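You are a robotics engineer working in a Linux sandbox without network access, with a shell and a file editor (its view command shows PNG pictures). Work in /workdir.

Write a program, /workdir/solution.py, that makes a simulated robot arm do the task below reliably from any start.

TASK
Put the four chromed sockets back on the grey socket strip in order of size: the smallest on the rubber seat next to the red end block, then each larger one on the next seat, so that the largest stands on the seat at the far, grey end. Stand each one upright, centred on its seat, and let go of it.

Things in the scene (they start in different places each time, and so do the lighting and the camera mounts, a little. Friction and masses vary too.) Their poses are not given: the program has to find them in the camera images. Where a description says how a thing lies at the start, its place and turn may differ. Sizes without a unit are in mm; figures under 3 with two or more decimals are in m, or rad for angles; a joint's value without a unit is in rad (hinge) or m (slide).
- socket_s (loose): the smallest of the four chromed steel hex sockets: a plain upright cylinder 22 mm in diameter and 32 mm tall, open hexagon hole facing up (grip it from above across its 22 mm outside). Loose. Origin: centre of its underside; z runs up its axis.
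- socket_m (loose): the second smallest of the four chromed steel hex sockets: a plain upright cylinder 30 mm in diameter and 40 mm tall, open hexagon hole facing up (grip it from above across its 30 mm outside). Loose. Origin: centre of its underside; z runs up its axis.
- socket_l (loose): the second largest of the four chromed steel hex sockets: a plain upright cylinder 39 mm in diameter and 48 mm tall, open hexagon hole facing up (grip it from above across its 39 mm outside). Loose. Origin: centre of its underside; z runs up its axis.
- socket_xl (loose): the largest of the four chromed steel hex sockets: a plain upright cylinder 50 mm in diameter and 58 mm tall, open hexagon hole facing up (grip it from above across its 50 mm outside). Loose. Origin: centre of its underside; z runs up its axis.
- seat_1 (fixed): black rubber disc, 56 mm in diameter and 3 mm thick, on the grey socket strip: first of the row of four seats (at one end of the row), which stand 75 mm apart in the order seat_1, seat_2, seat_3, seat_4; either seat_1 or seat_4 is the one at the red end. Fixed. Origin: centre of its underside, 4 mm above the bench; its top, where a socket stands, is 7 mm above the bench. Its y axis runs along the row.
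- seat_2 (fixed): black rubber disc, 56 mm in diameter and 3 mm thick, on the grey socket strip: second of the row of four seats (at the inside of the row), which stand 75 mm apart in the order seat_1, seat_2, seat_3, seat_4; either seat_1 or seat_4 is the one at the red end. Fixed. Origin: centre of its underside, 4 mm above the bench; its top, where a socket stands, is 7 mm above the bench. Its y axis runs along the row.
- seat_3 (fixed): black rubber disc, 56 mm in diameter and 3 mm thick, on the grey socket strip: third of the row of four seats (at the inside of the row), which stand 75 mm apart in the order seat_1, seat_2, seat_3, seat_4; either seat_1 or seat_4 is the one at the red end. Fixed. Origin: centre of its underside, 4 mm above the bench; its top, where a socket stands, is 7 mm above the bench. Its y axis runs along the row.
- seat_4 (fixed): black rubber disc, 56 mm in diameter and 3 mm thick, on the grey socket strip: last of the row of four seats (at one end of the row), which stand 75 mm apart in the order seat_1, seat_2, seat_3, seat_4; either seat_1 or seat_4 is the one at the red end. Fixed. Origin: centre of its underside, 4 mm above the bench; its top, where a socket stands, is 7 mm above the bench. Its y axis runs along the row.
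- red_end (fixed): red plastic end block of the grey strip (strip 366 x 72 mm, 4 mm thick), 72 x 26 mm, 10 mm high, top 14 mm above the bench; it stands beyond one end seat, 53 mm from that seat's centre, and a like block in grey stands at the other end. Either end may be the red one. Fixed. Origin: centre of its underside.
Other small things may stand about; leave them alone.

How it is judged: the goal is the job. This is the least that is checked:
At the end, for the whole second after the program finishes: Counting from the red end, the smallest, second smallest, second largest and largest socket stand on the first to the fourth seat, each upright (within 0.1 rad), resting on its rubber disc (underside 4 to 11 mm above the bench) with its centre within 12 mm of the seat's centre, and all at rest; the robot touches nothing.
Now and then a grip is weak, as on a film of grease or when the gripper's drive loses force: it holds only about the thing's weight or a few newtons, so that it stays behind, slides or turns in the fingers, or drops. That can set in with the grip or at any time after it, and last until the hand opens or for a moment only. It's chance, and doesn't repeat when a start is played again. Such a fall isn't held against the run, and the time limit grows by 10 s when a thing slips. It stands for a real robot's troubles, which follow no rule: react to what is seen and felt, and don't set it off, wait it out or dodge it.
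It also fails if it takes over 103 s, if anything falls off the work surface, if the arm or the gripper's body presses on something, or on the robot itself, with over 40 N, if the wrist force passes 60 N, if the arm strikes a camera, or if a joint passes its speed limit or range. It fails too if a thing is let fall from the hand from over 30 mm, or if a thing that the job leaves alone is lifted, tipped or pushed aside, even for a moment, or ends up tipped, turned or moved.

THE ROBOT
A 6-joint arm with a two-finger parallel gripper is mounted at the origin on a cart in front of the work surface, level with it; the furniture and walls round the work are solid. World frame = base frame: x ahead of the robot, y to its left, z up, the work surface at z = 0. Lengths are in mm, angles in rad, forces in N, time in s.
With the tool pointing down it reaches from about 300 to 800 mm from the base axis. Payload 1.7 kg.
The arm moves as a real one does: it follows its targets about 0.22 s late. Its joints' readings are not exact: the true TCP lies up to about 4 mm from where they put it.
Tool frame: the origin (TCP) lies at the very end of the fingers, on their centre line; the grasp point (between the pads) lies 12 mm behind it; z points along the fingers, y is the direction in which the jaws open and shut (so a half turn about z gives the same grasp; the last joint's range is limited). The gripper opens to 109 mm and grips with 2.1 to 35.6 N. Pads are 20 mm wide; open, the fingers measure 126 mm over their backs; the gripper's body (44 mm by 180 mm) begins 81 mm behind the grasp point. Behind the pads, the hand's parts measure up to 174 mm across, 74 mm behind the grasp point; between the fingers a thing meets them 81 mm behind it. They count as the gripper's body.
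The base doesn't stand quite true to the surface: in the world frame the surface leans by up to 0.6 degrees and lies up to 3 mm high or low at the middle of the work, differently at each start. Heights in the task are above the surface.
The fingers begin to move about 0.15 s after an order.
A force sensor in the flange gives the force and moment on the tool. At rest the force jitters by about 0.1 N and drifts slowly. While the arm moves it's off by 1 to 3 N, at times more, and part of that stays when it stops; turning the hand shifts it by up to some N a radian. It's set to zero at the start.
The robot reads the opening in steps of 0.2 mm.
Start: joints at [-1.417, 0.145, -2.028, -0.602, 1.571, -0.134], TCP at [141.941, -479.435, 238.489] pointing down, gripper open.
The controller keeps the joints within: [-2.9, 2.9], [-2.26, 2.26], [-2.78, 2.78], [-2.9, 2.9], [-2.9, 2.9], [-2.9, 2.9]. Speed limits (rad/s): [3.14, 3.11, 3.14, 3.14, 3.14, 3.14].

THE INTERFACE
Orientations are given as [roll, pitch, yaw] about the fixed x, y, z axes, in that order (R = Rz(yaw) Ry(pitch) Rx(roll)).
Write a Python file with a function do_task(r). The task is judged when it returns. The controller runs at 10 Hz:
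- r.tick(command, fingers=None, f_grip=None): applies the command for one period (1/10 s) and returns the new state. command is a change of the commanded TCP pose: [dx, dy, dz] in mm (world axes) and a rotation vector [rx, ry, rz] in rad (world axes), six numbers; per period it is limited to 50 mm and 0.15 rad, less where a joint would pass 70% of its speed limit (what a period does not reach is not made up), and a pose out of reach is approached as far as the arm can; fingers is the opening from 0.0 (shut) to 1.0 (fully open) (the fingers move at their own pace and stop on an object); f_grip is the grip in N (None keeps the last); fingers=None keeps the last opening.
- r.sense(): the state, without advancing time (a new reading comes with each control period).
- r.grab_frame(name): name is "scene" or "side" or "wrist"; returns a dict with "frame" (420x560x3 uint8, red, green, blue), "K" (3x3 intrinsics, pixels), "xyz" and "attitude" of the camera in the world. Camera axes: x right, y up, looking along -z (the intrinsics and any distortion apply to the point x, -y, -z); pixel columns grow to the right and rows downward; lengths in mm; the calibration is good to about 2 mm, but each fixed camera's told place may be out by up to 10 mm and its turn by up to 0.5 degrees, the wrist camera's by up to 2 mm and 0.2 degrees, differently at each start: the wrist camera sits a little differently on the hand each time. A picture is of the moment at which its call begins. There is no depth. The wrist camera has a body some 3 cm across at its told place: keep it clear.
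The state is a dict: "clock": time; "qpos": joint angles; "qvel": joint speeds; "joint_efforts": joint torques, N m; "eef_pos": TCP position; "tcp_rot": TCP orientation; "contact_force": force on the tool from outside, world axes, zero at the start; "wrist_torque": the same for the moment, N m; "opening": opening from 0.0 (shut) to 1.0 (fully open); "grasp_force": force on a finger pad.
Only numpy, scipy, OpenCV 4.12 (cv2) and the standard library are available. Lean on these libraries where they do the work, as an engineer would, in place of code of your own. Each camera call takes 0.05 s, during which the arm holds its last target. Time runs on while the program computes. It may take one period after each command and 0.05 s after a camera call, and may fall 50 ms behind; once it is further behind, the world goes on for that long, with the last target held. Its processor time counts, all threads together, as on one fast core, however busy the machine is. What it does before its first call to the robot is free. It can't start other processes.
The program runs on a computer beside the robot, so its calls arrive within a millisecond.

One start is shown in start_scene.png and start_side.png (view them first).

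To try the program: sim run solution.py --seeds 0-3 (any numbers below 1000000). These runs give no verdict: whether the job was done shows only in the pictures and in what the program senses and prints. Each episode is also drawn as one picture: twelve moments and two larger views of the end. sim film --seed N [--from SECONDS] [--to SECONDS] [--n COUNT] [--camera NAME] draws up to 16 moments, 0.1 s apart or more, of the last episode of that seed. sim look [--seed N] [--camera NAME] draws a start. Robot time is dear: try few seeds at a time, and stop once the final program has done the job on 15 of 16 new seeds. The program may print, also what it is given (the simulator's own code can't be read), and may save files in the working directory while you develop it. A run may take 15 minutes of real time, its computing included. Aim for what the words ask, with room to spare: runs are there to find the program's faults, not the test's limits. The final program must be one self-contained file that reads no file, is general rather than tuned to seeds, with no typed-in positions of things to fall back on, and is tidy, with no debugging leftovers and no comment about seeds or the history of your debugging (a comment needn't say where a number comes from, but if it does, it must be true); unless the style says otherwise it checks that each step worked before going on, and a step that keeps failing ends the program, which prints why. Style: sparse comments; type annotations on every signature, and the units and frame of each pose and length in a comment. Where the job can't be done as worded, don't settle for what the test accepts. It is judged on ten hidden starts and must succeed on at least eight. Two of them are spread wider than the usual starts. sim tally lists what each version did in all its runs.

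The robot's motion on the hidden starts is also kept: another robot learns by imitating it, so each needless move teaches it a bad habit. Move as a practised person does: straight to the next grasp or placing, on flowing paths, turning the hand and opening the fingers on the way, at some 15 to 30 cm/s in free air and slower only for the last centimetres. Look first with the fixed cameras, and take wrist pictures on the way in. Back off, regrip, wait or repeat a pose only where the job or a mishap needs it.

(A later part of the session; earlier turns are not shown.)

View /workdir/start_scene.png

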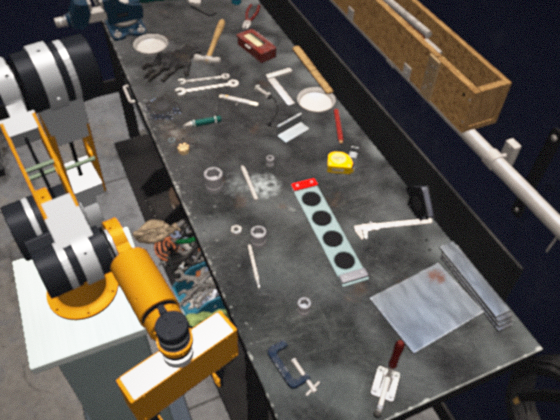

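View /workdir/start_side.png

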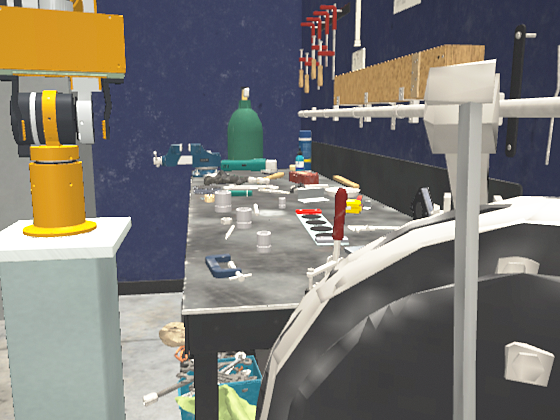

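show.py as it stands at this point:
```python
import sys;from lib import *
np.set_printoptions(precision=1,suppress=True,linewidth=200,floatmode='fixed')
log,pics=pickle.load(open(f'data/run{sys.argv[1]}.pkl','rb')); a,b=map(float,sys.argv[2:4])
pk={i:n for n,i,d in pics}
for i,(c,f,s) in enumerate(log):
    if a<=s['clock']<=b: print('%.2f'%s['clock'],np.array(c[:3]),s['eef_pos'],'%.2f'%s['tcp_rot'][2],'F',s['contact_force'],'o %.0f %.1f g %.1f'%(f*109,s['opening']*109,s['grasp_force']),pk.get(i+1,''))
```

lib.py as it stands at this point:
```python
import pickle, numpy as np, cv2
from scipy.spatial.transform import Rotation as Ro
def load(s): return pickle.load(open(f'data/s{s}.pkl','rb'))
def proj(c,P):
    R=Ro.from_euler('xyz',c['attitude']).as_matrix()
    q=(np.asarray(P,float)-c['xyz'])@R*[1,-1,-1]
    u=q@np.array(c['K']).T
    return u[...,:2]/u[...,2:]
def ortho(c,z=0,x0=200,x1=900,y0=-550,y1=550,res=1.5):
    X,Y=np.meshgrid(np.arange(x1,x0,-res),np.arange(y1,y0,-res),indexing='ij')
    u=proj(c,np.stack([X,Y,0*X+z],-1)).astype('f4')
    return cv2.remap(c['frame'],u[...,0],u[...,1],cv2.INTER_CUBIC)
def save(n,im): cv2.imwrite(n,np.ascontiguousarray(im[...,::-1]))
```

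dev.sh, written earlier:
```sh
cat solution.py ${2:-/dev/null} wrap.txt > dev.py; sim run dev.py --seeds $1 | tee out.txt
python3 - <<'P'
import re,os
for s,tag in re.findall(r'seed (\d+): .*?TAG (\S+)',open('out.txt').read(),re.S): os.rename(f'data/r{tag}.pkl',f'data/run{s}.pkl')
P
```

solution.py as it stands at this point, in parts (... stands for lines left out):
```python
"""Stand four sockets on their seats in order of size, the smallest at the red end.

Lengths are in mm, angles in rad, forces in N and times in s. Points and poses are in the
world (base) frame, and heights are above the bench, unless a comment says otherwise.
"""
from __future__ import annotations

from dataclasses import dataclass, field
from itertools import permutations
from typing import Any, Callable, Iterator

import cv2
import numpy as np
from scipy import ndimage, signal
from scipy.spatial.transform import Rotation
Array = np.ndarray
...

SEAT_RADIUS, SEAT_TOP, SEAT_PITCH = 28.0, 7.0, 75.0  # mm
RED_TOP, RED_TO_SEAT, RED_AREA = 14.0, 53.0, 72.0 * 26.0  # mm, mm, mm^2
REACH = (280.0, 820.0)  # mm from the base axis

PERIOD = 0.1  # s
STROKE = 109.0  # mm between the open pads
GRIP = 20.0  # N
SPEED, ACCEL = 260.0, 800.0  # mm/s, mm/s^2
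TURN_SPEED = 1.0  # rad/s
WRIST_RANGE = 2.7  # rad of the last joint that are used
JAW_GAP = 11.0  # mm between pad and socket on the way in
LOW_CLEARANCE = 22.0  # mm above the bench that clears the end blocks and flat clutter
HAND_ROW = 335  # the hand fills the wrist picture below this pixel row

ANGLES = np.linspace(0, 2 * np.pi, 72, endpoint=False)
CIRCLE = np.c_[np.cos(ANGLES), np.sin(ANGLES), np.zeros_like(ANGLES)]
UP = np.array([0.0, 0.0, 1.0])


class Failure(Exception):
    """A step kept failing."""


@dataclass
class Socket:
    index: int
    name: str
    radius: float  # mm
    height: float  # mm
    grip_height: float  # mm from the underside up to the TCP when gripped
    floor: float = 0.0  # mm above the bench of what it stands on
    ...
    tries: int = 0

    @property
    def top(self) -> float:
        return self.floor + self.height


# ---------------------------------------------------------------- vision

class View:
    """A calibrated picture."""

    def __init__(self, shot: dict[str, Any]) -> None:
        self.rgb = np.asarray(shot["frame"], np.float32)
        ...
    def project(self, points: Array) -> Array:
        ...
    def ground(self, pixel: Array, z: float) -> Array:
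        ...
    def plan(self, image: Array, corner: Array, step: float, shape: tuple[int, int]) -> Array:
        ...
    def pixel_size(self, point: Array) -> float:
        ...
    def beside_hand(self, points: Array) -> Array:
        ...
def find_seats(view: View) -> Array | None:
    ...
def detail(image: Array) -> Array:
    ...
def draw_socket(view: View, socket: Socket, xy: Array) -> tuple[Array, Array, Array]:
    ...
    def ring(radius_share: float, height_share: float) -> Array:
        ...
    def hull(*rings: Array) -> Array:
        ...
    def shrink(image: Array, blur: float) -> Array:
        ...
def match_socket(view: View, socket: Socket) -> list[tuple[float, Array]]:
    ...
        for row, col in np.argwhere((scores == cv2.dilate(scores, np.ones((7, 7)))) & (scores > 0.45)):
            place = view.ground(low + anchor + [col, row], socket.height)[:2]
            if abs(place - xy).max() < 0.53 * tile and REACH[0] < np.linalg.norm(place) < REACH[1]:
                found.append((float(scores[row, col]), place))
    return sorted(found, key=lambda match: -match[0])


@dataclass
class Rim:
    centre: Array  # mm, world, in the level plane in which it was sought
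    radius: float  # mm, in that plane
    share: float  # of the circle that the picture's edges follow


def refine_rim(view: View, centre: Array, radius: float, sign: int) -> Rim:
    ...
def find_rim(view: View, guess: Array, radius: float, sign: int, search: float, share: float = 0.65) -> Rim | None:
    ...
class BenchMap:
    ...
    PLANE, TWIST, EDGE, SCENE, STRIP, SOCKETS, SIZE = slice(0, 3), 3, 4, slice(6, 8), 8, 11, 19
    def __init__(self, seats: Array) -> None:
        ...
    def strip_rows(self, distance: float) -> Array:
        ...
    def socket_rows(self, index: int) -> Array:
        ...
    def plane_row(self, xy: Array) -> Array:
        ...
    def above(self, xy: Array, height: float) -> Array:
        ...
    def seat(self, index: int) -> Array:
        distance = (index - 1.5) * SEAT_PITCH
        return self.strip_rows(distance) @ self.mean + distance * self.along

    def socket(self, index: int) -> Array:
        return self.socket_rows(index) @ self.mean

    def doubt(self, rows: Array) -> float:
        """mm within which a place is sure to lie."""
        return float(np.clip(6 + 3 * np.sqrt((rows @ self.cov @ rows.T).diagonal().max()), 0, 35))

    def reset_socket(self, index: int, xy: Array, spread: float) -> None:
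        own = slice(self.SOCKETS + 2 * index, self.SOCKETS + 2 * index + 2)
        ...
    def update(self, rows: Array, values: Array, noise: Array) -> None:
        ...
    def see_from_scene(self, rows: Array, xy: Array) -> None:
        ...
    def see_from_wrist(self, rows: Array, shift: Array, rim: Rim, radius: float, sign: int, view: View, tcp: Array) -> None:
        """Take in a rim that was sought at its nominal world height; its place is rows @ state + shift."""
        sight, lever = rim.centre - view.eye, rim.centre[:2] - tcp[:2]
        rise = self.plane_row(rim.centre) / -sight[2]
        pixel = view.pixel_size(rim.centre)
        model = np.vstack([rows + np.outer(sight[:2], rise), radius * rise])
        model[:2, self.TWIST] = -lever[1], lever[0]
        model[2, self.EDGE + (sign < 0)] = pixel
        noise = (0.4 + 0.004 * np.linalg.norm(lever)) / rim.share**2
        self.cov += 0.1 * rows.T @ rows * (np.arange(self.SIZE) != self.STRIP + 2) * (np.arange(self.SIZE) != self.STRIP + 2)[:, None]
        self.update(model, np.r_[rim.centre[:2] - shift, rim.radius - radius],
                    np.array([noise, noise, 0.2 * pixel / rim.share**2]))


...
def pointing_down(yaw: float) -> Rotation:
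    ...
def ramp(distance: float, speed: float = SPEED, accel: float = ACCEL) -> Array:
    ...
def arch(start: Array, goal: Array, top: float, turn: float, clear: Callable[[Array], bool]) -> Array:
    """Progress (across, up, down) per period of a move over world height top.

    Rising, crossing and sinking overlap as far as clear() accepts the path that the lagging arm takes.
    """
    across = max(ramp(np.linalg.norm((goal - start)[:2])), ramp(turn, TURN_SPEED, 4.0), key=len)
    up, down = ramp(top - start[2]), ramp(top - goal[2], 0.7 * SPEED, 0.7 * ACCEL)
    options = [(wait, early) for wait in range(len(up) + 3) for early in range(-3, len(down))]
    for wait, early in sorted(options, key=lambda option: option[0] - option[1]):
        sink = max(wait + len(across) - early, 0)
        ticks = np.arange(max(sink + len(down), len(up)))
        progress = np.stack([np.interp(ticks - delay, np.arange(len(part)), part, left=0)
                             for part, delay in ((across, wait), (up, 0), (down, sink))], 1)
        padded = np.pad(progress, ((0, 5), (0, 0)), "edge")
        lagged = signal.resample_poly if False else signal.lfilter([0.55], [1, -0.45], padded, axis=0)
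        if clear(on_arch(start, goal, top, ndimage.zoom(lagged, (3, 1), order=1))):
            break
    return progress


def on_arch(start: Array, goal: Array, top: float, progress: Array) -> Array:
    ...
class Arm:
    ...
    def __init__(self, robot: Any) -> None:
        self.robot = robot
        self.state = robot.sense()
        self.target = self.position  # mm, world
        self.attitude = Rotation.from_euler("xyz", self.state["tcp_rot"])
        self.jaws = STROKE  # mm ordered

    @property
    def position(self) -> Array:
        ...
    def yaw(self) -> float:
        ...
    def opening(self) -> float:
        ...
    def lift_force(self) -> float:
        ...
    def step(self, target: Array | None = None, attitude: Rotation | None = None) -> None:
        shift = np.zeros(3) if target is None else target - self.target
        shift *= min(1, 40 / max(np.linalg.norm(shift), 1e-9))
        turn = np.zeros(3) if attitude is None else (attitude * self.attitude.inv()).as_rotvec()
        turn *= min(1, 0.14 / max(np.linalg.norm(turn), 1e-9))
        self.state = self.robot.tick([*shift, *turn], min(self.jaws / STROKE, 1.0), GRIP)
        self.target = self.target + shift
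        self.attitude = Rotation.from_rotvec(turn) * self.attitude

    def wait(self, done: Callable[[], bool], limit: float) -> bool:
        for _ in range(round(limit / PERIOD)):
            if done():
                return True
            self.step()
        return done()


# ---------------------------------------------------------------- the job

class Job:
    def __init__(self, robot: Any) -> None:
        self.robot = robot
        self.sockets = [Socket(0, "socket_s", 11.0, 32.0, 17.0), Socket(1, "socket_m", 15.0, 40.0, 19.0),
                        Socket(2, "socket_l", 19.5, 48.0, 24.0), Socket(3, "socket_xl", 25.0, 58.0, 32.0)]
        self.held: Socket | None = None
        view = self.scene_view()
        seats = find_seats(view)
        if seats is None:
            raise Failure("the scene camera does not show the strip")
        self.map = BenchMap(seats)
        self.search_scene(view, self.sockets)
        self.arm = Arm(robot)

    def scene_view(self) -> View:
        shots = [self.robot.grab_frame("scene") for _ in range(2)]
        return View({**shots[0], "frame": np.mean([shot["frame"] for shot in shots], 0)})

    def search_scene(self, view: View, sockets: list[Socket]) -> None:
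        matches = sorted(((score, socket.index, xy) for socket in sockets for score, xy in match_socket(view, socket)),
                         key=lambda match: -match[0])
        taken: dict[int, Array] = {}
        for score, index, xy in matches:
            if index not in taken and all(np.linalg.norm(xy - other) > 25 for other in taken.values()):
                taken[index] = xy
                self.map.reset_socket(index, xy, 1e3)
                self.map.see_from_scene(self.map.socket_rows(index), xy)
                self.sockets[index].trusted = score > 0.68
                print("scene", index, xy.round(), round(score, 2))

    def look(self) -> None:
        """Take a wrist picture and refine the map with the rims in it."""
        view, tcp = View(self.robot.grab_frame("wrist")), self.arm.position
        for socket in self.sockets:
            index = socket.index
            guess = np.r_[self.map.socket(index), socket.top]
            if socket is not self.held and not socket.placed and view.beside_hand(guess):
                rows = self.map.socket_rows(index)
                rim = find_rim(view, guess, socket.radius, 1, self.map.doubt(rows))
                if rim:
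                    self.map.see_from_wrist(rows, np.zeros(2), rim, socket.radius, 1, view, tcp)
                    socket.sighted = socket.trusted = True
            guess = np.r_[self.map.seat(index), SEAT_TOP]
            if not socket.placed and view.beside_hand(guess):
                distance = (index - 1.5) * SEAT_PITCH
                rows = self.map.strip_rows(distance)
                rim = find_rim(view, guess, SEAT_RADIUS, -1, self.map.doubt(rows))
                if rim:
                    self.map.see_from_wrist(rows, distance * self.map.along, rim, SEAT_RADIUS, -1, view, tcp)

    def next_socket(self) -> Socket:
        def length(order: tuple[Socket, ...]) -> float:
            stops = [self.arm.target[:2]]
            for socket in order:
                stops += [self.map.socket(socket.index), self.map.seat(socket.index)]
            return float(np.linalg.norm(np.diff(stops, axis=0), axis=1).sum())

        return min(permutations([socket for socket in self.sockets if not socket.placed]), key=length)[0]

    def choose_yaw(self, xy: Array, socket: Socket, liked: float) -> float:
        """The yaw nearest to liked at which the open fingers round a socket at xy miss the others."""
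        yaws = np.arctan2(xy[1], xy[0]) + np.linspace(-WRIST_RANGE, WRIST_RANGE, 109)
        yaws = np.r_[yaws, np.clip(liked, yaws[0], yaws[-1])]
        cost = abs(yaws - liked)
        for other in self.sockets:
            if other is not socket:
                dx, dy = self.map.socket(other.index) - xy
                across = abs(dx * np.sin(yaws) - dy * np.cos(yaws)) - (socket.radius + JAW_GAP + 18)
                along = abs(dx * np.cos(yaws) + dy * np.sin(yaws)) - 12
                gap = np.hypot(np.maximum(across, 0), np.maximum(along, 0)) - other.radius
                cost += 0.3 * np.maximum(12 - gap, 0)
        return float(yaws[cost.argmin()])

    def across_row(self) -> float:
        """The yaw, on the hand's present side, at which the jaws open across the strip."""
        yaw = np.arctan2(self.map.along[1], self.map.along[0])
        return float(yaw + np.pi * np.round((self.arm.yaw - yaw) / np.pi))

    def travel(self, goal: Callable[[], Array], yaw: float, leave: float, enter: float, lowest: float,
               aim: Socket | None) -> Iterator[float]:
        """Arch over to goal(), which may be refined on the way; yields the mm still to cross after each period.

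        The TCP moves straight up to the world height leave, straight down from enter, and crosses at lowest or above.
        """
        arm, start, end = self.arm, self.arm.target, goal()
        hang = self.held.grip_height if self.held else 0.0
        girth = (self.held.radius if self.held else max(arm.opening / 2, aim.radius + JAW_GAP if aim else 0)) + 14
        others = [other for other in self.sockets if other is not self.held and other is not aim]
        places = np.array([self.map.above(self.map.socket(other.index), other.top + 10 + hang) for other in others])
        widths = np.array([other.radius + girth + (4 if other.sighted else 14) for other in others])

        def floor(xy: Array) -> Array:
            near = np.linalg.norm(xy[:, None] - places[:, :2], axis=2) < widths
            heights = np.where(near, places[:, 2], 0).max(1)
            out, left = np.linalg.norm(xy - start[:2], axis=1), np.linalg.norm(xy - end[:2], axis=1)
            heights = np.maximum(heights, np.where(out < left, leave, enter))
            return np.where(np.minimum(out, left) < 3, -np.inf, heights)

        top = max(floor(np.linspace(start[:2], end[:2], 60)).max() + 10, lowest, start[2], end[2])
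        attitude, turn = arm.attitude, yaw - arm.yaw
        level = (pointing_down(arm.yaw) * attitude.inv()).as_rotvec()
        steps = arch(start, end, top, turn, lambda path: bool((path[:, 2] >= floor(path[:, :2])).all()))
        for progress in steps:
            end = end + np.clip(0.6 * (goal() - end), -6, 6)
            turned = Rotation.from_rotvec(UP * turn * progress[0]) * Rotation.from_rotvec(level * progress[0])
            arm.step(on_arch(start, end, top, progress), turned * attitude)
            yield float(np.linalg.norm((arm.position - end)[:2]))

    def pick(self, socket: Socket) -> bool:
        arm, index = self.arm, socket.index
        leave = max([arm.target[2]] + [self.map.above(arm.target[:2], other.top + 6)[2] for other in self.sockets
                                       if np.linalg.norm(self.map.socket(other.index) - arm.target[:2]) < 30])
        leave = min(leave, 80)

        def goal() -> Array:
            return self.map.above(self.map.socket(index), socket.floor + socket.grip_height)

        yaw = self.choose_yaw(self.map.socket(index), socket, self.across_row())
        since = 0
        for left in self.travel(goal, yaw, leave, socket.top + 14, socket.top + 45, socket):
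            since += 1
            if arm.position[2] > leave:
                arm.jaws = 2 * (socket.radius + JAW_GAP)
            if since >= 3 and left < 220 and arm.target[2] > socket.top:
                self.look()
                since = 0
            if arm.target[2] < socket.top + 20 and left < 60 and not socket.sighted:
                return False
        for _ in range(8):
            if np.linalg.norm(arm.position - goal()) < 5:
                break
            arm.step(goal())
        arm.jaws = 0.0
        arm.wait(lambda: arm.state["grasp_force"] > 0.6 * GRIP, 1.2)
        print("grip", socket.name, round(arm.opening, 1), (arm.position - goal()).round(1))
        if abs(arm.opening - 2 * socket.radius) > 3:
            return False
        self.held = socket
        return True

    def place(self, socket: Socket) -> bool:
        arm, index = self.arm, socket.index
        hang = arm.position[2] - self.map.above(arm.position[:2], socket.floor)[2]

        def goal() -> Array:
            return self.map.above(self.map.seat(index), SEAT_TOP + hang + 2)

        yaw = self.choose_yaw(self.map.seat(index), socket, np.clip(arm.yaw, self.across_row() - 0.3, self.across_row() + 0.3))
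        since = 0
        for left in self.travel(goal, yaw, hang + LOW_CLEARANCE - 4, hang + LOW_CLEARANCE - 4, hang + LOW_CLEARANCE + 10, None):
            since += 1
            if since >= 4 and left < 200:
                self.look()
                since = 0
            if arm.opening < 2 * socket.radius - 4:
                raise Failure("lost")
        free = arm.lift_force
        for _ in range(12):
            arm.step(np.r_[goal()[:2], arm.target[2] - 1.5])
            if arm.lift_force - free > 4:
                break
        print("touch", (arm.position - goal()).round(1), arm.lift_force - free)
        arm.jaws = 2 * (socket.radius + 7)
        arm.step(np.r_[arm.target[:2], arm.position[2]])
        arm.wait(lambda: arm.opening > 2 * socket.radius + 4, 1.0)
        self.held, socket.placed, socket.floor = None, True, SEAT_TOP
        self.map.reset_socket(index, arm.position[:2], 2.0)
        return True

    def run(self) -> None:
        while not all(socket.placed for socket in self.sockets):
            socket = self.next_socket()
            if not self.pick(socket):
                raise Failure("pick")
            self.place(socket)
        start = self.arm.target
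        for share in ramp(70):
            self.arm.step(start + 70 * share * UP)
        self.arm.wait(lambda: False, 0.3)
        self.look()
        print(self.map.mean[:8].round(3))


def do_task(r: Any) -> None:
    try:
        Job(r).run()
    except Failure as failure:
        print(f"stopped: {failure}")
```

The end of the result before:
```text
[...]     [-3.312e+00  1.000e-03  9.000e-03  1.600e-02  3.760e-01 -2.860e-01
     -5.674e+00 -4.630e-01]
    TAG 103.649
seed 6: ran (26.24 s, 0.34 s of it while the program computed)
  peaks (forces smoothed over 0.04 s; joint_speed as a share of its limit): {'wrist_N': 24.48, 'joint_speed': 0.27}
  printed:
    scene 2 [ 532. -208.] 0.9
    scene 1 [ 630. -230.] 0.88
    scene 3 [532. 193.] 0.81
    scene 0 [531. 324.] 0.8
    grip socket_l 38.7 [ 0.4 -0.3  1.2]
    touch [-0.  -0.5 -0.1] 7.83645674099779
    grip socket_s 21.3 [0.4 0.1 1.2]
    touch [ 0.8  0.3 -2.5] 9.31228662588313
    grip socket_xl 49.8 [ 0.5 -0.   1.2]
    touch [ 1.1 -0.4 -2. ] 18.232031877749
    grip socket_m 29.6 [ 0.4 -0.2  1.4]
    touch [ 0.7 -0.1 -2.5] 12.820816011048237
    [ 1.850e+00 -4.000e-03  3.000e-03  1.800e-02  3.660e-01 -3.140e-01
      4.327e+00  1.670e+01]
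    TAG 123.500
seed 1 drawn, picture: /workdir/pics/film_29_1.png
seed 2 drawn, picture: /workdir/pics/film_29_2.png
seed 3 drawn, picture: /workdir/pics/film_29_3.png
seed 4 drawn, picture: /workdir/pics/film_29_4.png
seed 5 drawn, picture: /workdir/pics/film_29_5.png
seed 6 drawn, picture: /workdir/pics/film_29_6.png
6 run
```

```bash
cd /workdir; python3 show.py 4 9.5 14; echo; python3 show.py 5 23 26;  python3 - <<'E'
from lib import *
log,pics=pickle.load(open('data/run4.pkl','rb'))
ims=[p[2]['frame'] for p in pics[-6:]]
save('o0.png',np.vstack([np.hstack(ims[i:i+3]) for i in (0,3)]))
E
```

View /workdir/o0.png

```text
9.50 [0.0 0.0 0.0] [429.8 268.9  26.2] -1.71 F [0.2 1.3 0.9] o 0 61.0 g 0.0 
9.60 [0.0 0.0 0.0] [429.9 268.9  25.8] -1.71 F [0.3 1.2 0.8] o 0 57.6 g 0.0 
9.70 [0.0 0.0 0.0] [429.8 268.9  25.4] -1.71 F [0.6 1.2 0.8] o 0 44.0 g 0.0 
9.80 [0.0 0.0 0.0] [429.8 269.0  25.3] -1.71 F [0.4 0.2 3.3] o 0 38.7 g 20.0 
9.90 [0.0 0.0 1.7] [429.9 269.0  25.3] -1.71 F [ 0.1 -0.1  3.9] o 0 38.7 g 20.0 
10.00 [0.0 0.0 7.0] [429.8 269.0  25.3] -1.71 F [0.6 0.7 1.2] o 0 38.7 g 19.6 
10.10 [ 1.4 -1.5 13.9] [429.1 268.7  26.1] -1.71 F [ 0.6  1.9 -2.5] o 0 38.7 g 19.6 
10.20 [ 5.7 -6.1 19.2] [428.8 268.6  33.2] -1.71 F [ 0.6  3.0 -2.2] o 0 38.7 g 19.6 
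10.30 [ 11.4 -12.2  19.2] [430.1 267.0  46.4] -1.71 F [-0.6  2.5 -2.9] o 0 38.0 g 19.5 
10.40 [ 15.7 -16.8  13.9] [437.0 261.1  63.7] -1.71 F [-1.2  3.1 -0.0] o 0 10.7 g 0.0 side

23.06 [ 0.0  0.0 -1.3] [ 494.9 -184.8   46.7] -1.90 F [ 2.5 -0.3 -4.6] o 0 49.8 g 20.0 
23.16 [ 0.0  0.0 -1.5] [ 494.1 -183.9   41.2] -1.90 F [ 1.3 -0.6 -3.7] o 0 49.8 g 20.0 
23.26 [ 0.0  0.0 -1.5] [ 494.3 -183.7   39.0] -1.90 F [ 1.5 -0.1 -2.9] o 0 49.8 g 20.0 
23.36 [ 0.0  0.0 -1.5] [ 494.6 -183.7   37.6] -1.90 F [ 1.8 -0.3 -2.3] o 0 49.8 g 20.0 
23.46 [ 0.0  0.0 -1.5] [ 494.7 -183.6   36.2] -1.90 F [ 1.5 -0.0 -2.7] o 0 49.8 g 20.0 
23.56 [ 0.0  0.0 -1.5] [ 495.2 -183.9   35.8] -1.90 F [-11.8   5.9  20.9] o 0 49.8 g 20.1 
23.66 [0.0 0.0 5.5] [ 495.7 -184.1   35.7] -1.90 F [-18.0   8.1  30.4] o 64 49.8 g 20.2 
23.76 [0.0 0.0 0.0] [ 495.7 -184.1   35.5] -1.90 F [ 2.7 -1.0  0.6] o 64 53.2 g 0.0 
23.86 [0.0 0.0 0.0] [ 495.4 -183.9   35.2] -1.90 F [ 1.5 -0.8  0.2] o 64 62.4 g 0.0 
23.96 [0.0 0.0 3.2] [ 494.4 -183.4   34.6] -1.90 F [ 1.4 -0.7  0.2] o 64 63.8 g 0.0 
24.06 [ 0.0  0.0 11.7] [ 494.1 -183.3   36.2] -1.90 F [ 1.7 -0.7 -0.4] o 64 64.0 g 0.0 
24.16 [ 0.0  0.0 20.1] [ 493.8 -183.1   41.5] -1.90 F [ 1.4 -1.2 -1.0] o 64 64.0 g 0.0 
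24.26 [ 0.0  0.0 20.1] [ 493.5 -182.9   53.1] -1.90 F [ 2.0 -0.4 -0.8] o 64 64.0 g 0.0 
24.36 [ 0.0  0.0 11.7] [ 492.7 -182.5   69.3] -1.90 F [ 1.3 -0.2 -1.3] o 64 64.0 g 0.0 
24.46 [0.0 0.0 3.2] [ 493.5 -182.9   86.4] -1.90 F [ 2.1  0.4 -0.1] o 64 64.0 g 0.0 
24.56 [0.0 0.0 0.0] [ 494.0 -183.2   98.4] -1.90 F [ 2.0 -0.2 -0.2] o 64 64.0 g 0.0 
24.66 [0.0 0.0 0.0] [ 494.0 -183.2  103.4] -1.90 F [ 1.8 -0.3 -0.2] o 64 64.0 g 0.0 
24.76 [0.0 0.0 0.0] [ 493.8 -183.1  104.5] -1.90 F [ 2.1 -0.5 -0.7] o 64 64.0 g 0.0 side
```

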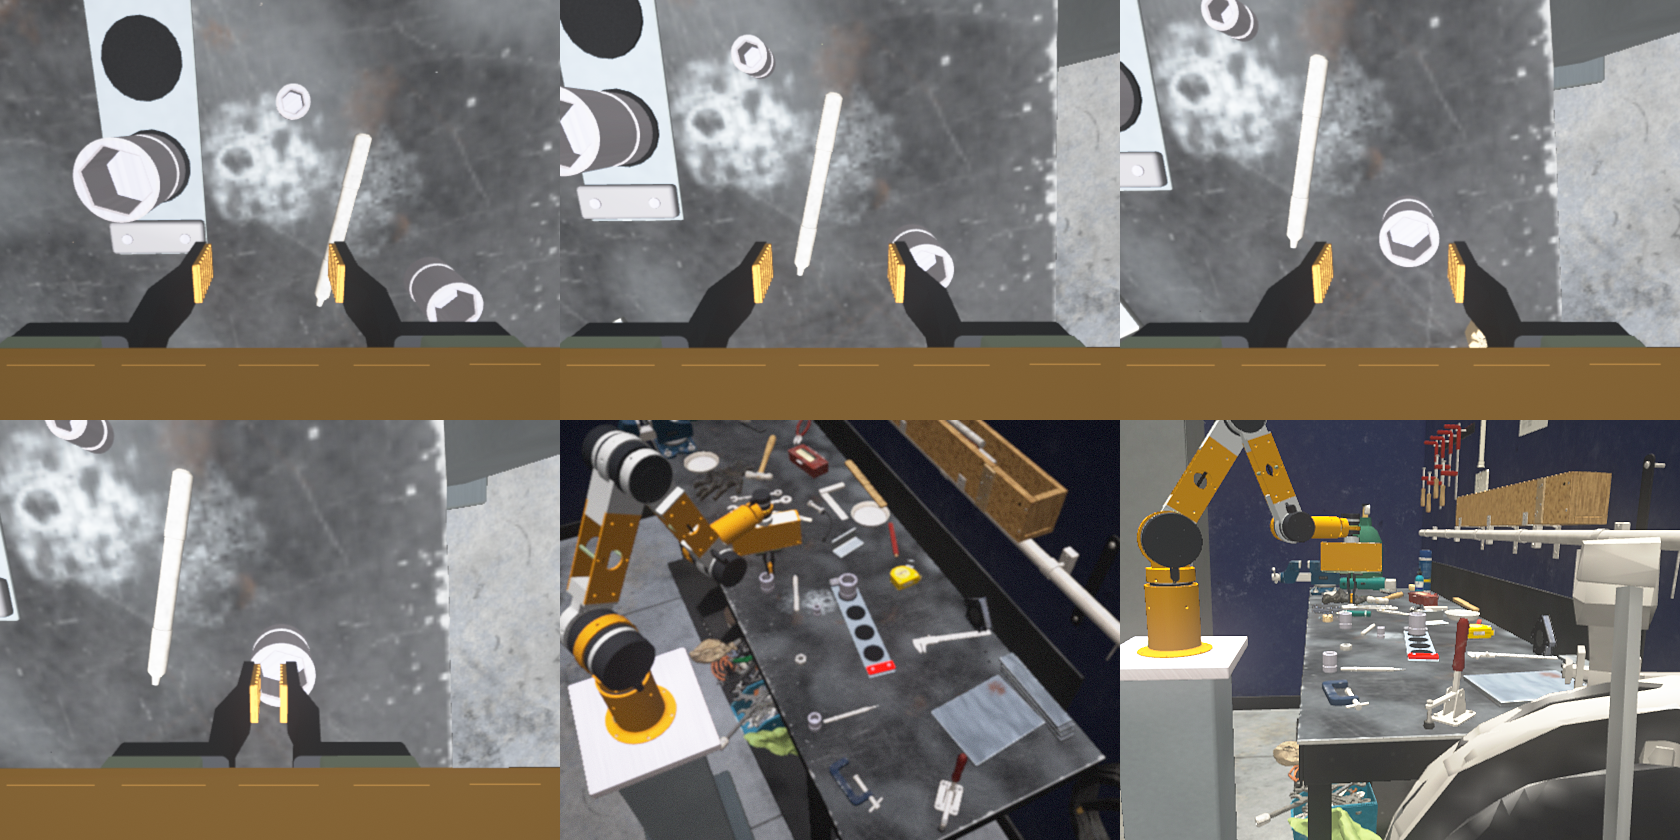

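```bash
cd /workdir; python3 - <<'E'
s=open('solution.py').read()
a=s.index('@dataclass\nclass Socket'); b=s.index('# ---------------------------------------------------------------- vision')
s=s[:a]+'''class Mishap(Exception):
    """One attempt went wrong and may be made again."""


@dataclass(eq=False)
class Socket:
    index: int  # of its seat, counted from the red end
    name: str
    radius: float  # mm
    height: float  # mm
    grip_height: float  # mm from its underside up to the TCP when gripped
    grip_force: float  # N
    floor: float = 0.0  # mm, height of what it stands on
    located: bool = False  # its place is known well enough to steer round it
    sighted: bool = False  # the wrist camera has seen it since it last moved
    seated: bool = False
    mishaps: int = 0

    @property
    def top(self) -> float:
        return self.floor + self.height


'''+s[b:]
s=s.replace('GRIP = 20.0  # N\n','').replace("signal.resample_poly if False else ","").replace("dataclass, field","dataclass")
s=s.replace("min(self.jaws / STROKE, 1.0), GRIP)","min(self.jaws / STROKE, 1.0), self.grip)")
s=s.replace("        self.jaws = STROKE  # mm ordered\n","        self.jaws = STROKE  # mm ordered\n        self.grip = 10.0  # N ordered\n")
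s=s.replace("HAND_ROW = 335","SEATED_WITHIN = 6.0  # mm from the seat's centre\nTOUCH, BUMP = 4.0, 15.0  # N\nMAX_MISHAPS = 4  # per socket\nHAND_ROW = 335")
s=s.replace('''        self.cov += 0.1 * rows.T @ rows * (np.arange(self.SIZE) != self.STRIP + 2) * (np.arange(self.SIZE) != self.STRIP + 2)[:, None]
''','''        self.cov += np.diag(0.1 * (rows == 1).any(0))  # the arm's own error drifts as it moves
''')
a=s.index('# ---------------------------------------------------------------- the job')
s=s[:a]+'''# ---------------------------------------------------------------- the job

@dataclass
class Hold:
    socket: Socket
    taken_at: Array  # mm, world: the TCP when the jaws had shut
    offset: Array  # mm, tool frame: the centre of the socket's top at that moment
    slid: float = 0.0  # mm that it has since sunk in the fingers
    seen: bool = False  # the last wrist picture showed it upright in the fingers


class Job:
    def __init__(self, robot: Any) -> None:
        self.robot = robot
        self.arm = Arm(robot)
        self.sockets = [Socket(0, "socket_s", 11.0, 32.0, 17.0, 12.0), Socket(1, "socket_m", 15.0, 40.0, 19.0, 12.0),
                        Socket(2, "socket_l", 19.5, 48.0, 24.0, 14.0), Socket(3, "socket_xl", 25.0, 58.0, 32.0, 17.0)]
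        self.hold: Hold | None = None
        self.map = self.survey()

    # ---- seeing

    def survey(self) -> BenchMap:
        """First map of the strip and the sockets, from the scene camera."""
        for _ in range(3):
            shots = [self.robot.grab_frame("scene") for _ in range(2)]
            view = View({**shots[0], "frame": np.mean([shot["frame"] for shot in shots], 0)})
            seats = find_seats(view)
            if seats is not None:
                break
        else:
            raise Failure("the scene camera does not show the strip")
        bench = BenchMap(seats)
        matches = [(score, socket, xy) for socket in self.sockets for score, xy in match_socket(view, socket)]
        taken: dict[Socket, Array] = {}
        for score, socket, xy in sorted(matches, key=lambda match: -match[0]):
            if socket not in taken and all(np.linalg.norm(xy - other) > 25 for other in taken.values()):
                taken[socket] = xy
                bench.see_from_scene(bench.socket_rows(socket.index), xy)
                socket.located = score > 0.7
        for socket in self.sockets:
            if socket not in taken:
                bench.reset_socket(socket.index, seats.mean(0) * 0.75, 100.0)
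        return bench

    def place_of(self, socket: Socket) -> Array:
        return self.map.socket(socket.index)

    def look(self) -> View:
        """Take a wrist picture and refine the map with the rims in it."""
        view = View(self.robot.grab_frame("wrist"))
        for socket in self.sockets:
            if self.hold and socket is self.hold.socket:
                self.watch_held(view, self.hold)
            elif not (socket.seated and socket.sighted):
                self.watch_socket(view, socket)
            guess = np.r_[self.map.seat(socket.index), SEAT_TOP]
            if not socket.seated and view.beside_hand(guess):
                distance = (socket.index - 1.5) * SEAT_PITCH
                rows = self.map.strip_rows(distance)
                if rim := find_rim(view, guess, SEAT_RADIUS, -1, self.map.doubt(rows)):
                    self.map.see_from_wrist(rows, distance * self.map.along, rim, SEAT_RADIUS, -1, view, self.arm.position)
        return view

    def watch_socket(self, view: View, socket: Socket) -> None:
        rows, guess = self.map.socket_rows(socket.index), np.r_[self.place_of(socket), socket.top]
        rim = find_rim(view, guess, socket.radius, 1, self.map.doubt(rows)) if view.beside_hand(guess) else None
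        if not rim and not socket.located:
            middle = view.ground(np.array([view.grey.shape[1], HAND_ROW]) / 2, socket.top)
            rim = find_rim(view, middle, socket.radius, 1, 0.8 * (view.eye[2] - socket.top), share=0.8)
        if not rim:
            return
        if not socket.located:
            self.map.reset_socket(socket.index, rim.centre[:2], 10.0)
        self.map.see_from_wrist(rows, np.zeros(2), rim, socket.radius, 1, view, self.arm.position)
        socket.located = socket.sighted = True
        socket.floor = self.map.floor(self.place_of(socket), socket.radius)
        socket.seated = np.linalg.norm(self.place_of(socket) - self.map.seat(socket.index)) < SEATED_WITHIN

    def watch_held(self, view: View, hold: Hold) -> None:
        """Measure how far the held socket has sunk, from where its rim crosses the camera's slanted view."""
        top = self.arm.position + self.arm.attitude.apply(hold.offset)
        for sunk in (hold.slid, hold.slid + 12):
            if rim := find_rim(view, top - sunk * UP, hold.socket.radius, 1, 7, share=0.4):
                sight, level = rim.centre - view.eye, (top - view.eye)[:2]
                depth = sight[2] * (level @ level) / (sight[:2] @ level)
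                slid = top[2] - view.eye[2] - depth
                print("held", hold.socket.name, round(slid, 1), round(rim.share, 2), round(rim.radius / hold.socket.radius, 3))
                hold.slid = slid if slid > 2.5 else 0.0
                break
        else:
            print("held unseen")
        hold.seen = rim is not None

    def search(self, socket: Socket) -> None:
        """Look for a socket where it was last, then from higher up, then along the bench, until it is seen at rest."""
        arm, last = self.arm, self.place_of(socket)
        row = [self.map.seat(0) * 0.75, self.map.seat(3) * 0.75]
        along = self.map.along * SEAT_PITCH * 2
        ends = sorted([row[0] - along, row[1] + along], key=lambda xy: np.linalg.norm(xy - last))
        for xy, height in ((last, 110.0), (last, 220.0), (ends[0], 220.0), (np.mean(row, 0), 220.0), (ends[1], 220.0)):
            goal = np.r_[xy * np.clip(np.linalg.norm(xy), REACH[0] + 80, REACH[1] - 80) / np.linalg.norm(xy), height]
            for _ in self.travel(lambda: goal, self.choose_yaw(goal[:2], socket, arm.yaw), self.way_out(), 0, height):
                if arm.position[2] > 80:
                    arm.jaws = STROKE
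            before = None
            for _ in range(8):
                arm.step()
                arm.step()
                socket.located = socket.sighted = False
                self.look()
                if not socket.sighted and before is None:
                    break
                if socket.sighted and before is not None and np.linalg.norm(self.place_of(socket) - before) < 2:
                    return
                before = self.place_of(socket)
        raise Failure(f"{socket.name} is nowhere to be seen standing")

    # ---- planning

    def next_socket(self, loose: list[Socket]) -> Socket:
        """The first of the order with the shortest, lowest carries and no seat taken by a stray socket."""
        def cost(order: tuple[Socket, ...]) -> float:
            places = {socket: self.place_of(socket) for socket in self.sockets}
            here, total = self.arm.target[:2], 0.0
            for rank, socket in enumerate(order):
                start, seat = places.pop(socket), self.map.seat(socket.index)
                line = np.linspace(start, seat, 20)
                gaps = {other: np.linalg.norm(line - xy, axis=1) - other.radius - socket.radius
                        for other, xy in places.items()}
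                total += np.linalg.norm(start - here) + np.linalg.norm(seat - start)
                total += 4 * max([other.height for other, gap in gaps.items() if gap.min() < 20], default=0)
                total += 1e5 * any(gap[-1] < 3 for gap in gaps.values()) + 1e3 * (not socket.located) * (4 - rank)
                here = places[socket] = seat
            return total

        return min(permutations(loose), key=cost)[0]

    def choose_yaw(self, xy: Array, socket: Socket, liked: float) -> float:
        """The yaw nearest to liked at which the open fingers round a socket at xy miss the other sockets."""
        yaws = np.arctan2(xy[1], xy[0]) + np.linspace(-WRIST_RANGE, WRIST_RANGE, 109)
        yaws = np.r_[yaws, np.clip(liked, yaws[0], yaws[-1])]
        cost = abs(yaws - liked)
        for other in self.sockets:
            if other is not socket:
                dx, dy = self.place_of(other) - xy
                across = abs(dx * np.sin(yaws) - dy * np.cos(yaws)) - (socket.radius + JAW_GAP + 18)
                along = abs(dx * np.cos(yaws) + dy * np.sin(yaws)) - 12
                gap = np.hypot(np.maximum(across, 0), np.maximum(along, 0)) - other.radius
                cost += 0.3 * np.maximum(12 - gap, 0)
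        return float(yaws[cost.argmin()])

    def across_row(self, slack: float) -> float:
        """The yaw nearest the present one at which the jaws open across the strip, give or take slack."""
        yaw = np.arctan2(self.map.along[1], self.map.along[0])
        yaw += np.pi * np.round((-np.pi / 2 - yaw) / np.pi)
        return float(np.clip(self.arm.yaw, yaw - slack, yaw + slack))

    def way_out(self) -> float:
        """The world height to which the empty hand rises before it moves sideways."""
        here = self.arm.target[:2]
        tops = [socket.top + 6 for socket in self.sockets if np.linalg.norm(self.place_of(socket) - here) < 40]
        return float(self.map.above(here, max(tops, default=0))[2])

    # ---- moving

    def travel(self, goal: Callable[[], Array], yaw: float, leave: float, enter: float, lowest: float,
               aim: Socket | None = None) -> Iterator[float]:
        """Arch over to goal(), which may be refined on the way; yields the mm still to cross after each period.

        In world heights, the TCP goes straight up to leave, crosses at lowest or above, and comes straight down from enter.
        """
        arm, start, end = self.arm, self.arm.target, goal()
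        held = self.hold.socket if self.hold else None
        hang = held.grip_height if held else 0.0
        girth = 14 + (held.radius if held else max(arm.opening / 2, aim.radius + JAW_GAP if aim else 0))
        others = [other for other in self.sockets if other is not held and other is not aim]
        places = np.array([self.map.above(self.place_of(other), other.top + 10 + hang) for other in others])
        widths = np.array([other.radius + girth + (4 if other.sighted else 14) if other.located else np.inf
                           for other in others])

        def floor(xy: Array) -> Array:
            heights = np.where(np.linalg.norm(xy[:, None] - places[:, :2], axis=2) < widths, places[:, 2], 0).max(1)
            out, left = np.linalg.norm(xy - start[:2], axis=1), np.linalg.norm(xy - end[:2], axis=1)
            heights = np.maximum(heights, np.where(out < left, leave, enter))
            return np.where(np.minimum(out, left) < 3, -np.inf, heights)

        top = max(floor(np.linspace(start[:2], end[:2], 60)).max() + 8, lowest, start[2], end[2])
        attitude, turn = arm.attitude, yaw - arm.yaw
        level = (pointing_down(arm.yaw) * attitude.inv()).as_rotvec()
        raised = 0.0
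        for progress in arch(start, end, top, turn, lambda path: bool((path[:, 2] >= floor(path[:, :2])).all())):
            end = end + np.clip(0.6 * (goal() - end), -6, 6)
            raised += 0.6 * ((self.hold.slid if self.hold else 0) - raised)
            turned = Rotation.from_rotvec(UP * turn * progress[0]) * Rotation.from_rotvec(level * progress[0])
            arm.step(on_arch(start, end, top, progress) + raised * UP, turned * attitude)
            yield float(np.linalg.norm((arm.position - end)[:2]))

    def pick(self, socket: Socket) -> None:
        arm = self.arm

        def goal() -> Array:
            return self.map.above(self.place_of(socket), socket.floor + socket.grip_height)

        leave, planned = self.way_out(), goal()
        rim = planned[2] + socket.height - socket.grip_height
        yaw = self.choose_yaw(planned[:2], socket, self.across_row(0.25))
        socket.sighted, since = False, 3
        for left in self.travel(goal, yaw, leave, rim + 14, rim + 55, socket):
            since += 1
            if arm.position[2] > leave - 6:
                arm.jaws = 2 * (socket.radius + JAW_GAP)
                unchecked = any(other.seated and not other.sighted for other in self.sockets) and since > 3
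                if unchecked or (left < 160 and since > 1 + socket.sighted and arm.target[2] > rim + 10):
                    self.look()
                    since = 0
            if arm.lift_force > BUMP:
                raise Mishap("the fingers met something on the way down")
            if left < 80 and arm.target[2] < rim + 30 and not self.lined_up(socket, planned):
                raise Mishap("it is not where it was expected")
        arm.wait(lambda: np.linalg.norm(arm.position - arm.target) < 6, 0.8)
        arm.jaws, arm.grip = 0.0, socket.grip_force
        arm.wait(lambda: arm.state["grasp_force"] > 0.6 * arm.grip, 0.9)
        if abs(arm.opening - 2 * socket.radius) > 3:
            raise Mishap(f"the jaws shut to {arm.opening:.0f} mm")
        offset = arm.attitude.inv().apply(self.map.above(self.place_of(socket), socket.top) - arm.position)
        self.hold = Hold(socket, arm.position, offset * [1, 0, 1])

    def lined_up(self, socket: Socket, planned: Array) -> bool:
        for _ in range(3):
            if socket.sighted:
                break
            self.arm.step()
            self.look()
        return socket.sighted and np.linalg.norm(self.place_of(socket) - planned[:2]) < 35

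    def place(self, hold: Hold) -> None:
        arm, socket = self.arm, hold.socket

        def goal() -> Array:
            hang = hold.taken_at[2] - self.map.above(hold.taken_at[:2], socket.floor)[2]
            return self.map.above(self.map.seat(socket.index), SEAT_TOP + hang + 1.5)

        def check_grip() -> None:
            if arm.opening < 2 * socket.radius - 4:
                raise Mishap("it slipped from the fingers")

        seat = goal()
        yaw = self.choose_yaw(seat[:2], socket, self.across_row(0.35))
        leave = arm.target[2] + max(LOW_CLEARANCE - socket.floor, socket.height - socket.grip_height) - 2
        enter = seat[2] + LOW_CLEARANCE - SEAT_TOP - 4
        since, forces = 0, []
        for left in self.travel(goal, yaw, leave, enter, enter + 12):
            since += 1
            check_grip()
            forces.append(arm.lift_force)
            if since > 2 and left < 170 and arm.target[2] > enter:
                self.look()
                since = 0
            if left < 5 and arm.lift_force > np.median(forces) + BUMP / 2:
                break
        free = np.median(forces[-6:])
        lowest = goal()[2] - 7
        while arm.lift_force < free + TOUCH:
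            if arm.target[2] < lowest:
                break
            arm.step(np.r_[goal()[:2], arm.target[2] - 0.9])
            check_grip()
        print("touch", (arm.position - goal()).round(1), round(arm.lift_force - free, 1))
        self.let_go(socket)
        socket.seated, socket.located, socket.floor = True, True, SEAT_TOP

    def let_go(self, socket: Socket) -> None:
        arm = self.arm
        arm.jaws = 2 * (socket.radius + 7)
        arm.step(np.r_[arm.target[:2], arm.position[2]])
        if not arm.wait(lambda: arm.opening > 2 * socket.radius + 3, 1.5):
            raise Failure("the jaws do not open")
        self.hold, socket.sighted = None, False
        self.map.reset_socket(socket.index, arm.position[:2], 2.0)

    def recover(self, socket: Socket, mishap: Mishap) -> None:
        print(f"{socket.name}: {mishap}")
        socket.mishaps += 1
        if socket.mishaps > MAX_MISHAPS:
            raise Failure(f"{socket.name} failed {socket.mishaps} times")
        if self.hold:
            self.hold = None
            self.map.reset_socket(socket.index, self.arm.position[:2], 15.0)
        elif self.arm.jaws == 0:
            self.let_go(socket)
        for other in self.sockets:
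            if np.linalg.norm(self.place_of(other) - self.place_of(socket)) < 120:
                other.sighted = False
        self.search(socket)

    def withdraw(self) -> None:
        start = self.arm.target
        for share in ramp(65):
            self.arm.step(start + 65 * share * UP)
        self.arm.step()
        self.look()

    def run(self) -> None:
        while not all(socket.seated and socket.sighted for socket in self.sockets):
            loose = [socket for socket in self.sockets if not socket.seated]
            socket = self.next_socket(loose) if loose else next(s for s in self.sockets if not s.sighted)
            try:
                if not loose:
                    raise Mishap("it was not seen on its seat")
                self.pick(socket)
                self.place(self.hold)
                if len(loose) == 1:
                    self.withdraw()
            except Mishap as mishap:
                self.recover(socket, mishap)
        offsets = [np.linalg.norm(self.place_of(socket) - self.map.seat(socket.index)) for socket in self.sockets]
        print(f"all four sockets seen on their seats, off centre by {np.round(offsets, 1)} mm")


def do_task(r: Any) -> None:
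    try:
        Job(r).run()
    except Failure as failure:
        print(f"stopped: {failure}")
'''
s=s.replace('''    def doubt(self''','''    def floor(self, xy: Array, radius: float) -> float:
        """Height of what a socket of this radius stands on at xy: a seat or the bench."""
        nearest = min(np.linalg.norm(xy - self.seat(index)) for index in range(4))
        return SEAT_TOP if nearest < SEAT_RADIUS + radius / 2 else 0.0

    def doubt(self''')
open('solution.py','w').write(s)
E
cat > drop.txt <<'E'

import random as _r
_place=Job.place; _done=set()
def _pl(self,hold):
    k=hold.socket.index; arm=self.arm
    if k in _done: return _place(self,hold)
    _done.add(k); st=arm.step; p0=arm.target[:2].copy(); L=np.linalg.norm(self.map.seat(k)-p0); f=_r.uniform(.1,.85); on=[0]
    def step(*a):
        if on[0]==0 and np.linalg.norm(arm.target[:2]-p0)>f*L:
            on[0]=1; arm.jaws=2*hold.socket.radius+4; print('DROP',k,round(f,2),'t %.1f'%arm.state['clock'],arm.target.round())
        elif on[0]:
            on[0]+=1
            if on[0]==3: arm.jaws=0
        st(*a)
    arm.step=step
    try: _place(self,hold)
    finally: del arm.step
Job.place=_pl
E
bash dev.sh 7-8;  bash dev.sh 9-11 drop.txt
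```

```text
seed 7: ran (25.57 s, 0.37 s of it while the program computed)
  peaks (forces smoothed over 0.04 s; joint_speed as a share of its limit): {'wrist_N': 14.41, 'joint_speed': 0.22}
  printed:
    held socket_l 1.8 0.92 0.993
    held socket_l 1.8 0.78 0.995
    held socket_l 1.9 0.75 0.994
    touch [-1.  -1.1  2.3] 8.9
    held socket_s 0.6 0.85 1.01
    held socket_s 0.7 0.85 1.011
    held socket_s 0.7 0.83 1.012
    touch [ 0.1 -0.4 -0.5] 4.8
    held socket_xl 0.4 0.67 1.01
    held socket_xl 0.5 0.72 1.007
    held socket_xl 0.4 0.86 1.008
    touch [ 0.8 -0.2 -1.4] 12.1
    held socket_m 0.8 0.85 1.006
    held socket_m 0.9 0.82 1.007
    held socket_m 0.9 0.68 1.006
    touch [ 0.5 -0.4 -1. ] 6.9
    all four sockets seen on their seats, off centre by [0.3 0.8 1.  0.9] mm
    TAG 76.866
seed 8: ran (28.82 s, 0.32 s of it while the program computed)
  peaks (forces smoothed over 0.04 s; joint_speed as a share of its limit): {'wrist_N': 12.43, 'joint_speed': 0.24}
  printed:
    held socket_xl 1.1 0.9 0.997
    held socket_xl 0.9 0.92 0.994
    held socket_xl 0.9 0.92 0.994
    touch [ 0.5 -0.5 -2. ] 6.4
    held socket_s 0.8 0.74 1.005
    held socket_s 0.6 0.86 1.007
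    held socket_s 0.7 0.85 1.006
    touch [ 0.4 -0.4 -1.2] 6.5
    socket_m: it slipped from the fingers
    held socket_m 0.5 0.9 1.007
    held socket_m 0.4 0.92 1.005
    touch [ 0.7 -0.1 -1.4] 7.9
    held socket_l -0.1 0.93 1.003
    held socket_l 0.1 0.94 1.0
    held socket_l -0.0 0.92 1.001
    touch [ 0.5 -0.5 -0.9] 7.2
    all four sockets seen on their seats, off centre by [1.1 1.  0.7 4.3] mm
    TAG 87.721
seed 7 drawn, picture: /workdir/pics/film_31_7.png
seed 8 drawn, picture: /workdir/pics/film_31_8.png
2 run
seed 9: ran (18.02 s, 0.42 s of it while the program computed)
  peaks (forces smoothed over 0.04 s; joint_speed as a share of its limit): {'wrist_N': 3.54, 'joint_speed': 0.29}
  printed:
    DROP 2 0.15 t 4.5 [ 507. -191.   82.]
    socket_l: it slipped from the fingers
    held socket_s 0.2 0.89 1.008
    held socket_s 0.2 0.89 1.007
    held socket_s 0.2 0.89 1.005
    DROP 0 0.75 t 9.0 [ 615. -133.   48.]
    held socket_s 28.7 0.62 0.934
    socket_s: it slipped from the fingers
    stopped: socket_s is nowhere to be seen standing
    TAG 99.011
seed 10: ran (31.82 s, 0.38 s of it while the program computed)
  peaks (forces smoothed over 0.04 s; joint_speed as a share of its limit): {'wrist_N': 6.11, 'joint_speed': 0.29}
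  printed:
    held socket_l 1.0 0.81 0.995
    DROP 2 0.69 t 5.3 [583. -22.  57.]
    held socket_l 9.9 0.79 0.94
    socket_l: it slipped from the fingers
    held socket_xl 0.5 0.94 0.993
    held socket_xl 0.6 0.79 0.993
    DROP 3 0.71 t 11.6 [605.  88.  64.]
    held unseen
    socket_xl: it slipped from the fingers
    held unseen
    held unseen
    held socket_xl -1.0 0.51 1.08
    touch [ 0.1 -0.4 -1.4] 4.4
    DROP 0 0.34 t 23.1 [472. 220.  48.]
    socket_s: it slipped from the fingers
    stopped: socket_s is nowhere to be seen standing
    TAG 91.154
seed 11: ran (14.03 s, 0.38 s of it while the program computed)
  peaks (forces smoothed over 0.04 s; joint_speed as a share of its limit): {'wrist_N': 5.6, 'joint_speed': 0.26}
  printed:
    DROP 3 0.47 t 4.7 [546. -64.  89.]
    socket_xl: it slipped from the fingers
    stopped: socket_xl is nowhere to be seen standing
    TAG 78.529
seed 9 drawn, picture: /workdir/pics/film_34_9.png
seed 10 drawn, picture: /workdir/pics/film_34_10.png
seed 11 drawn, picture: /workdir/pics/film_34_11.png
3 run
```

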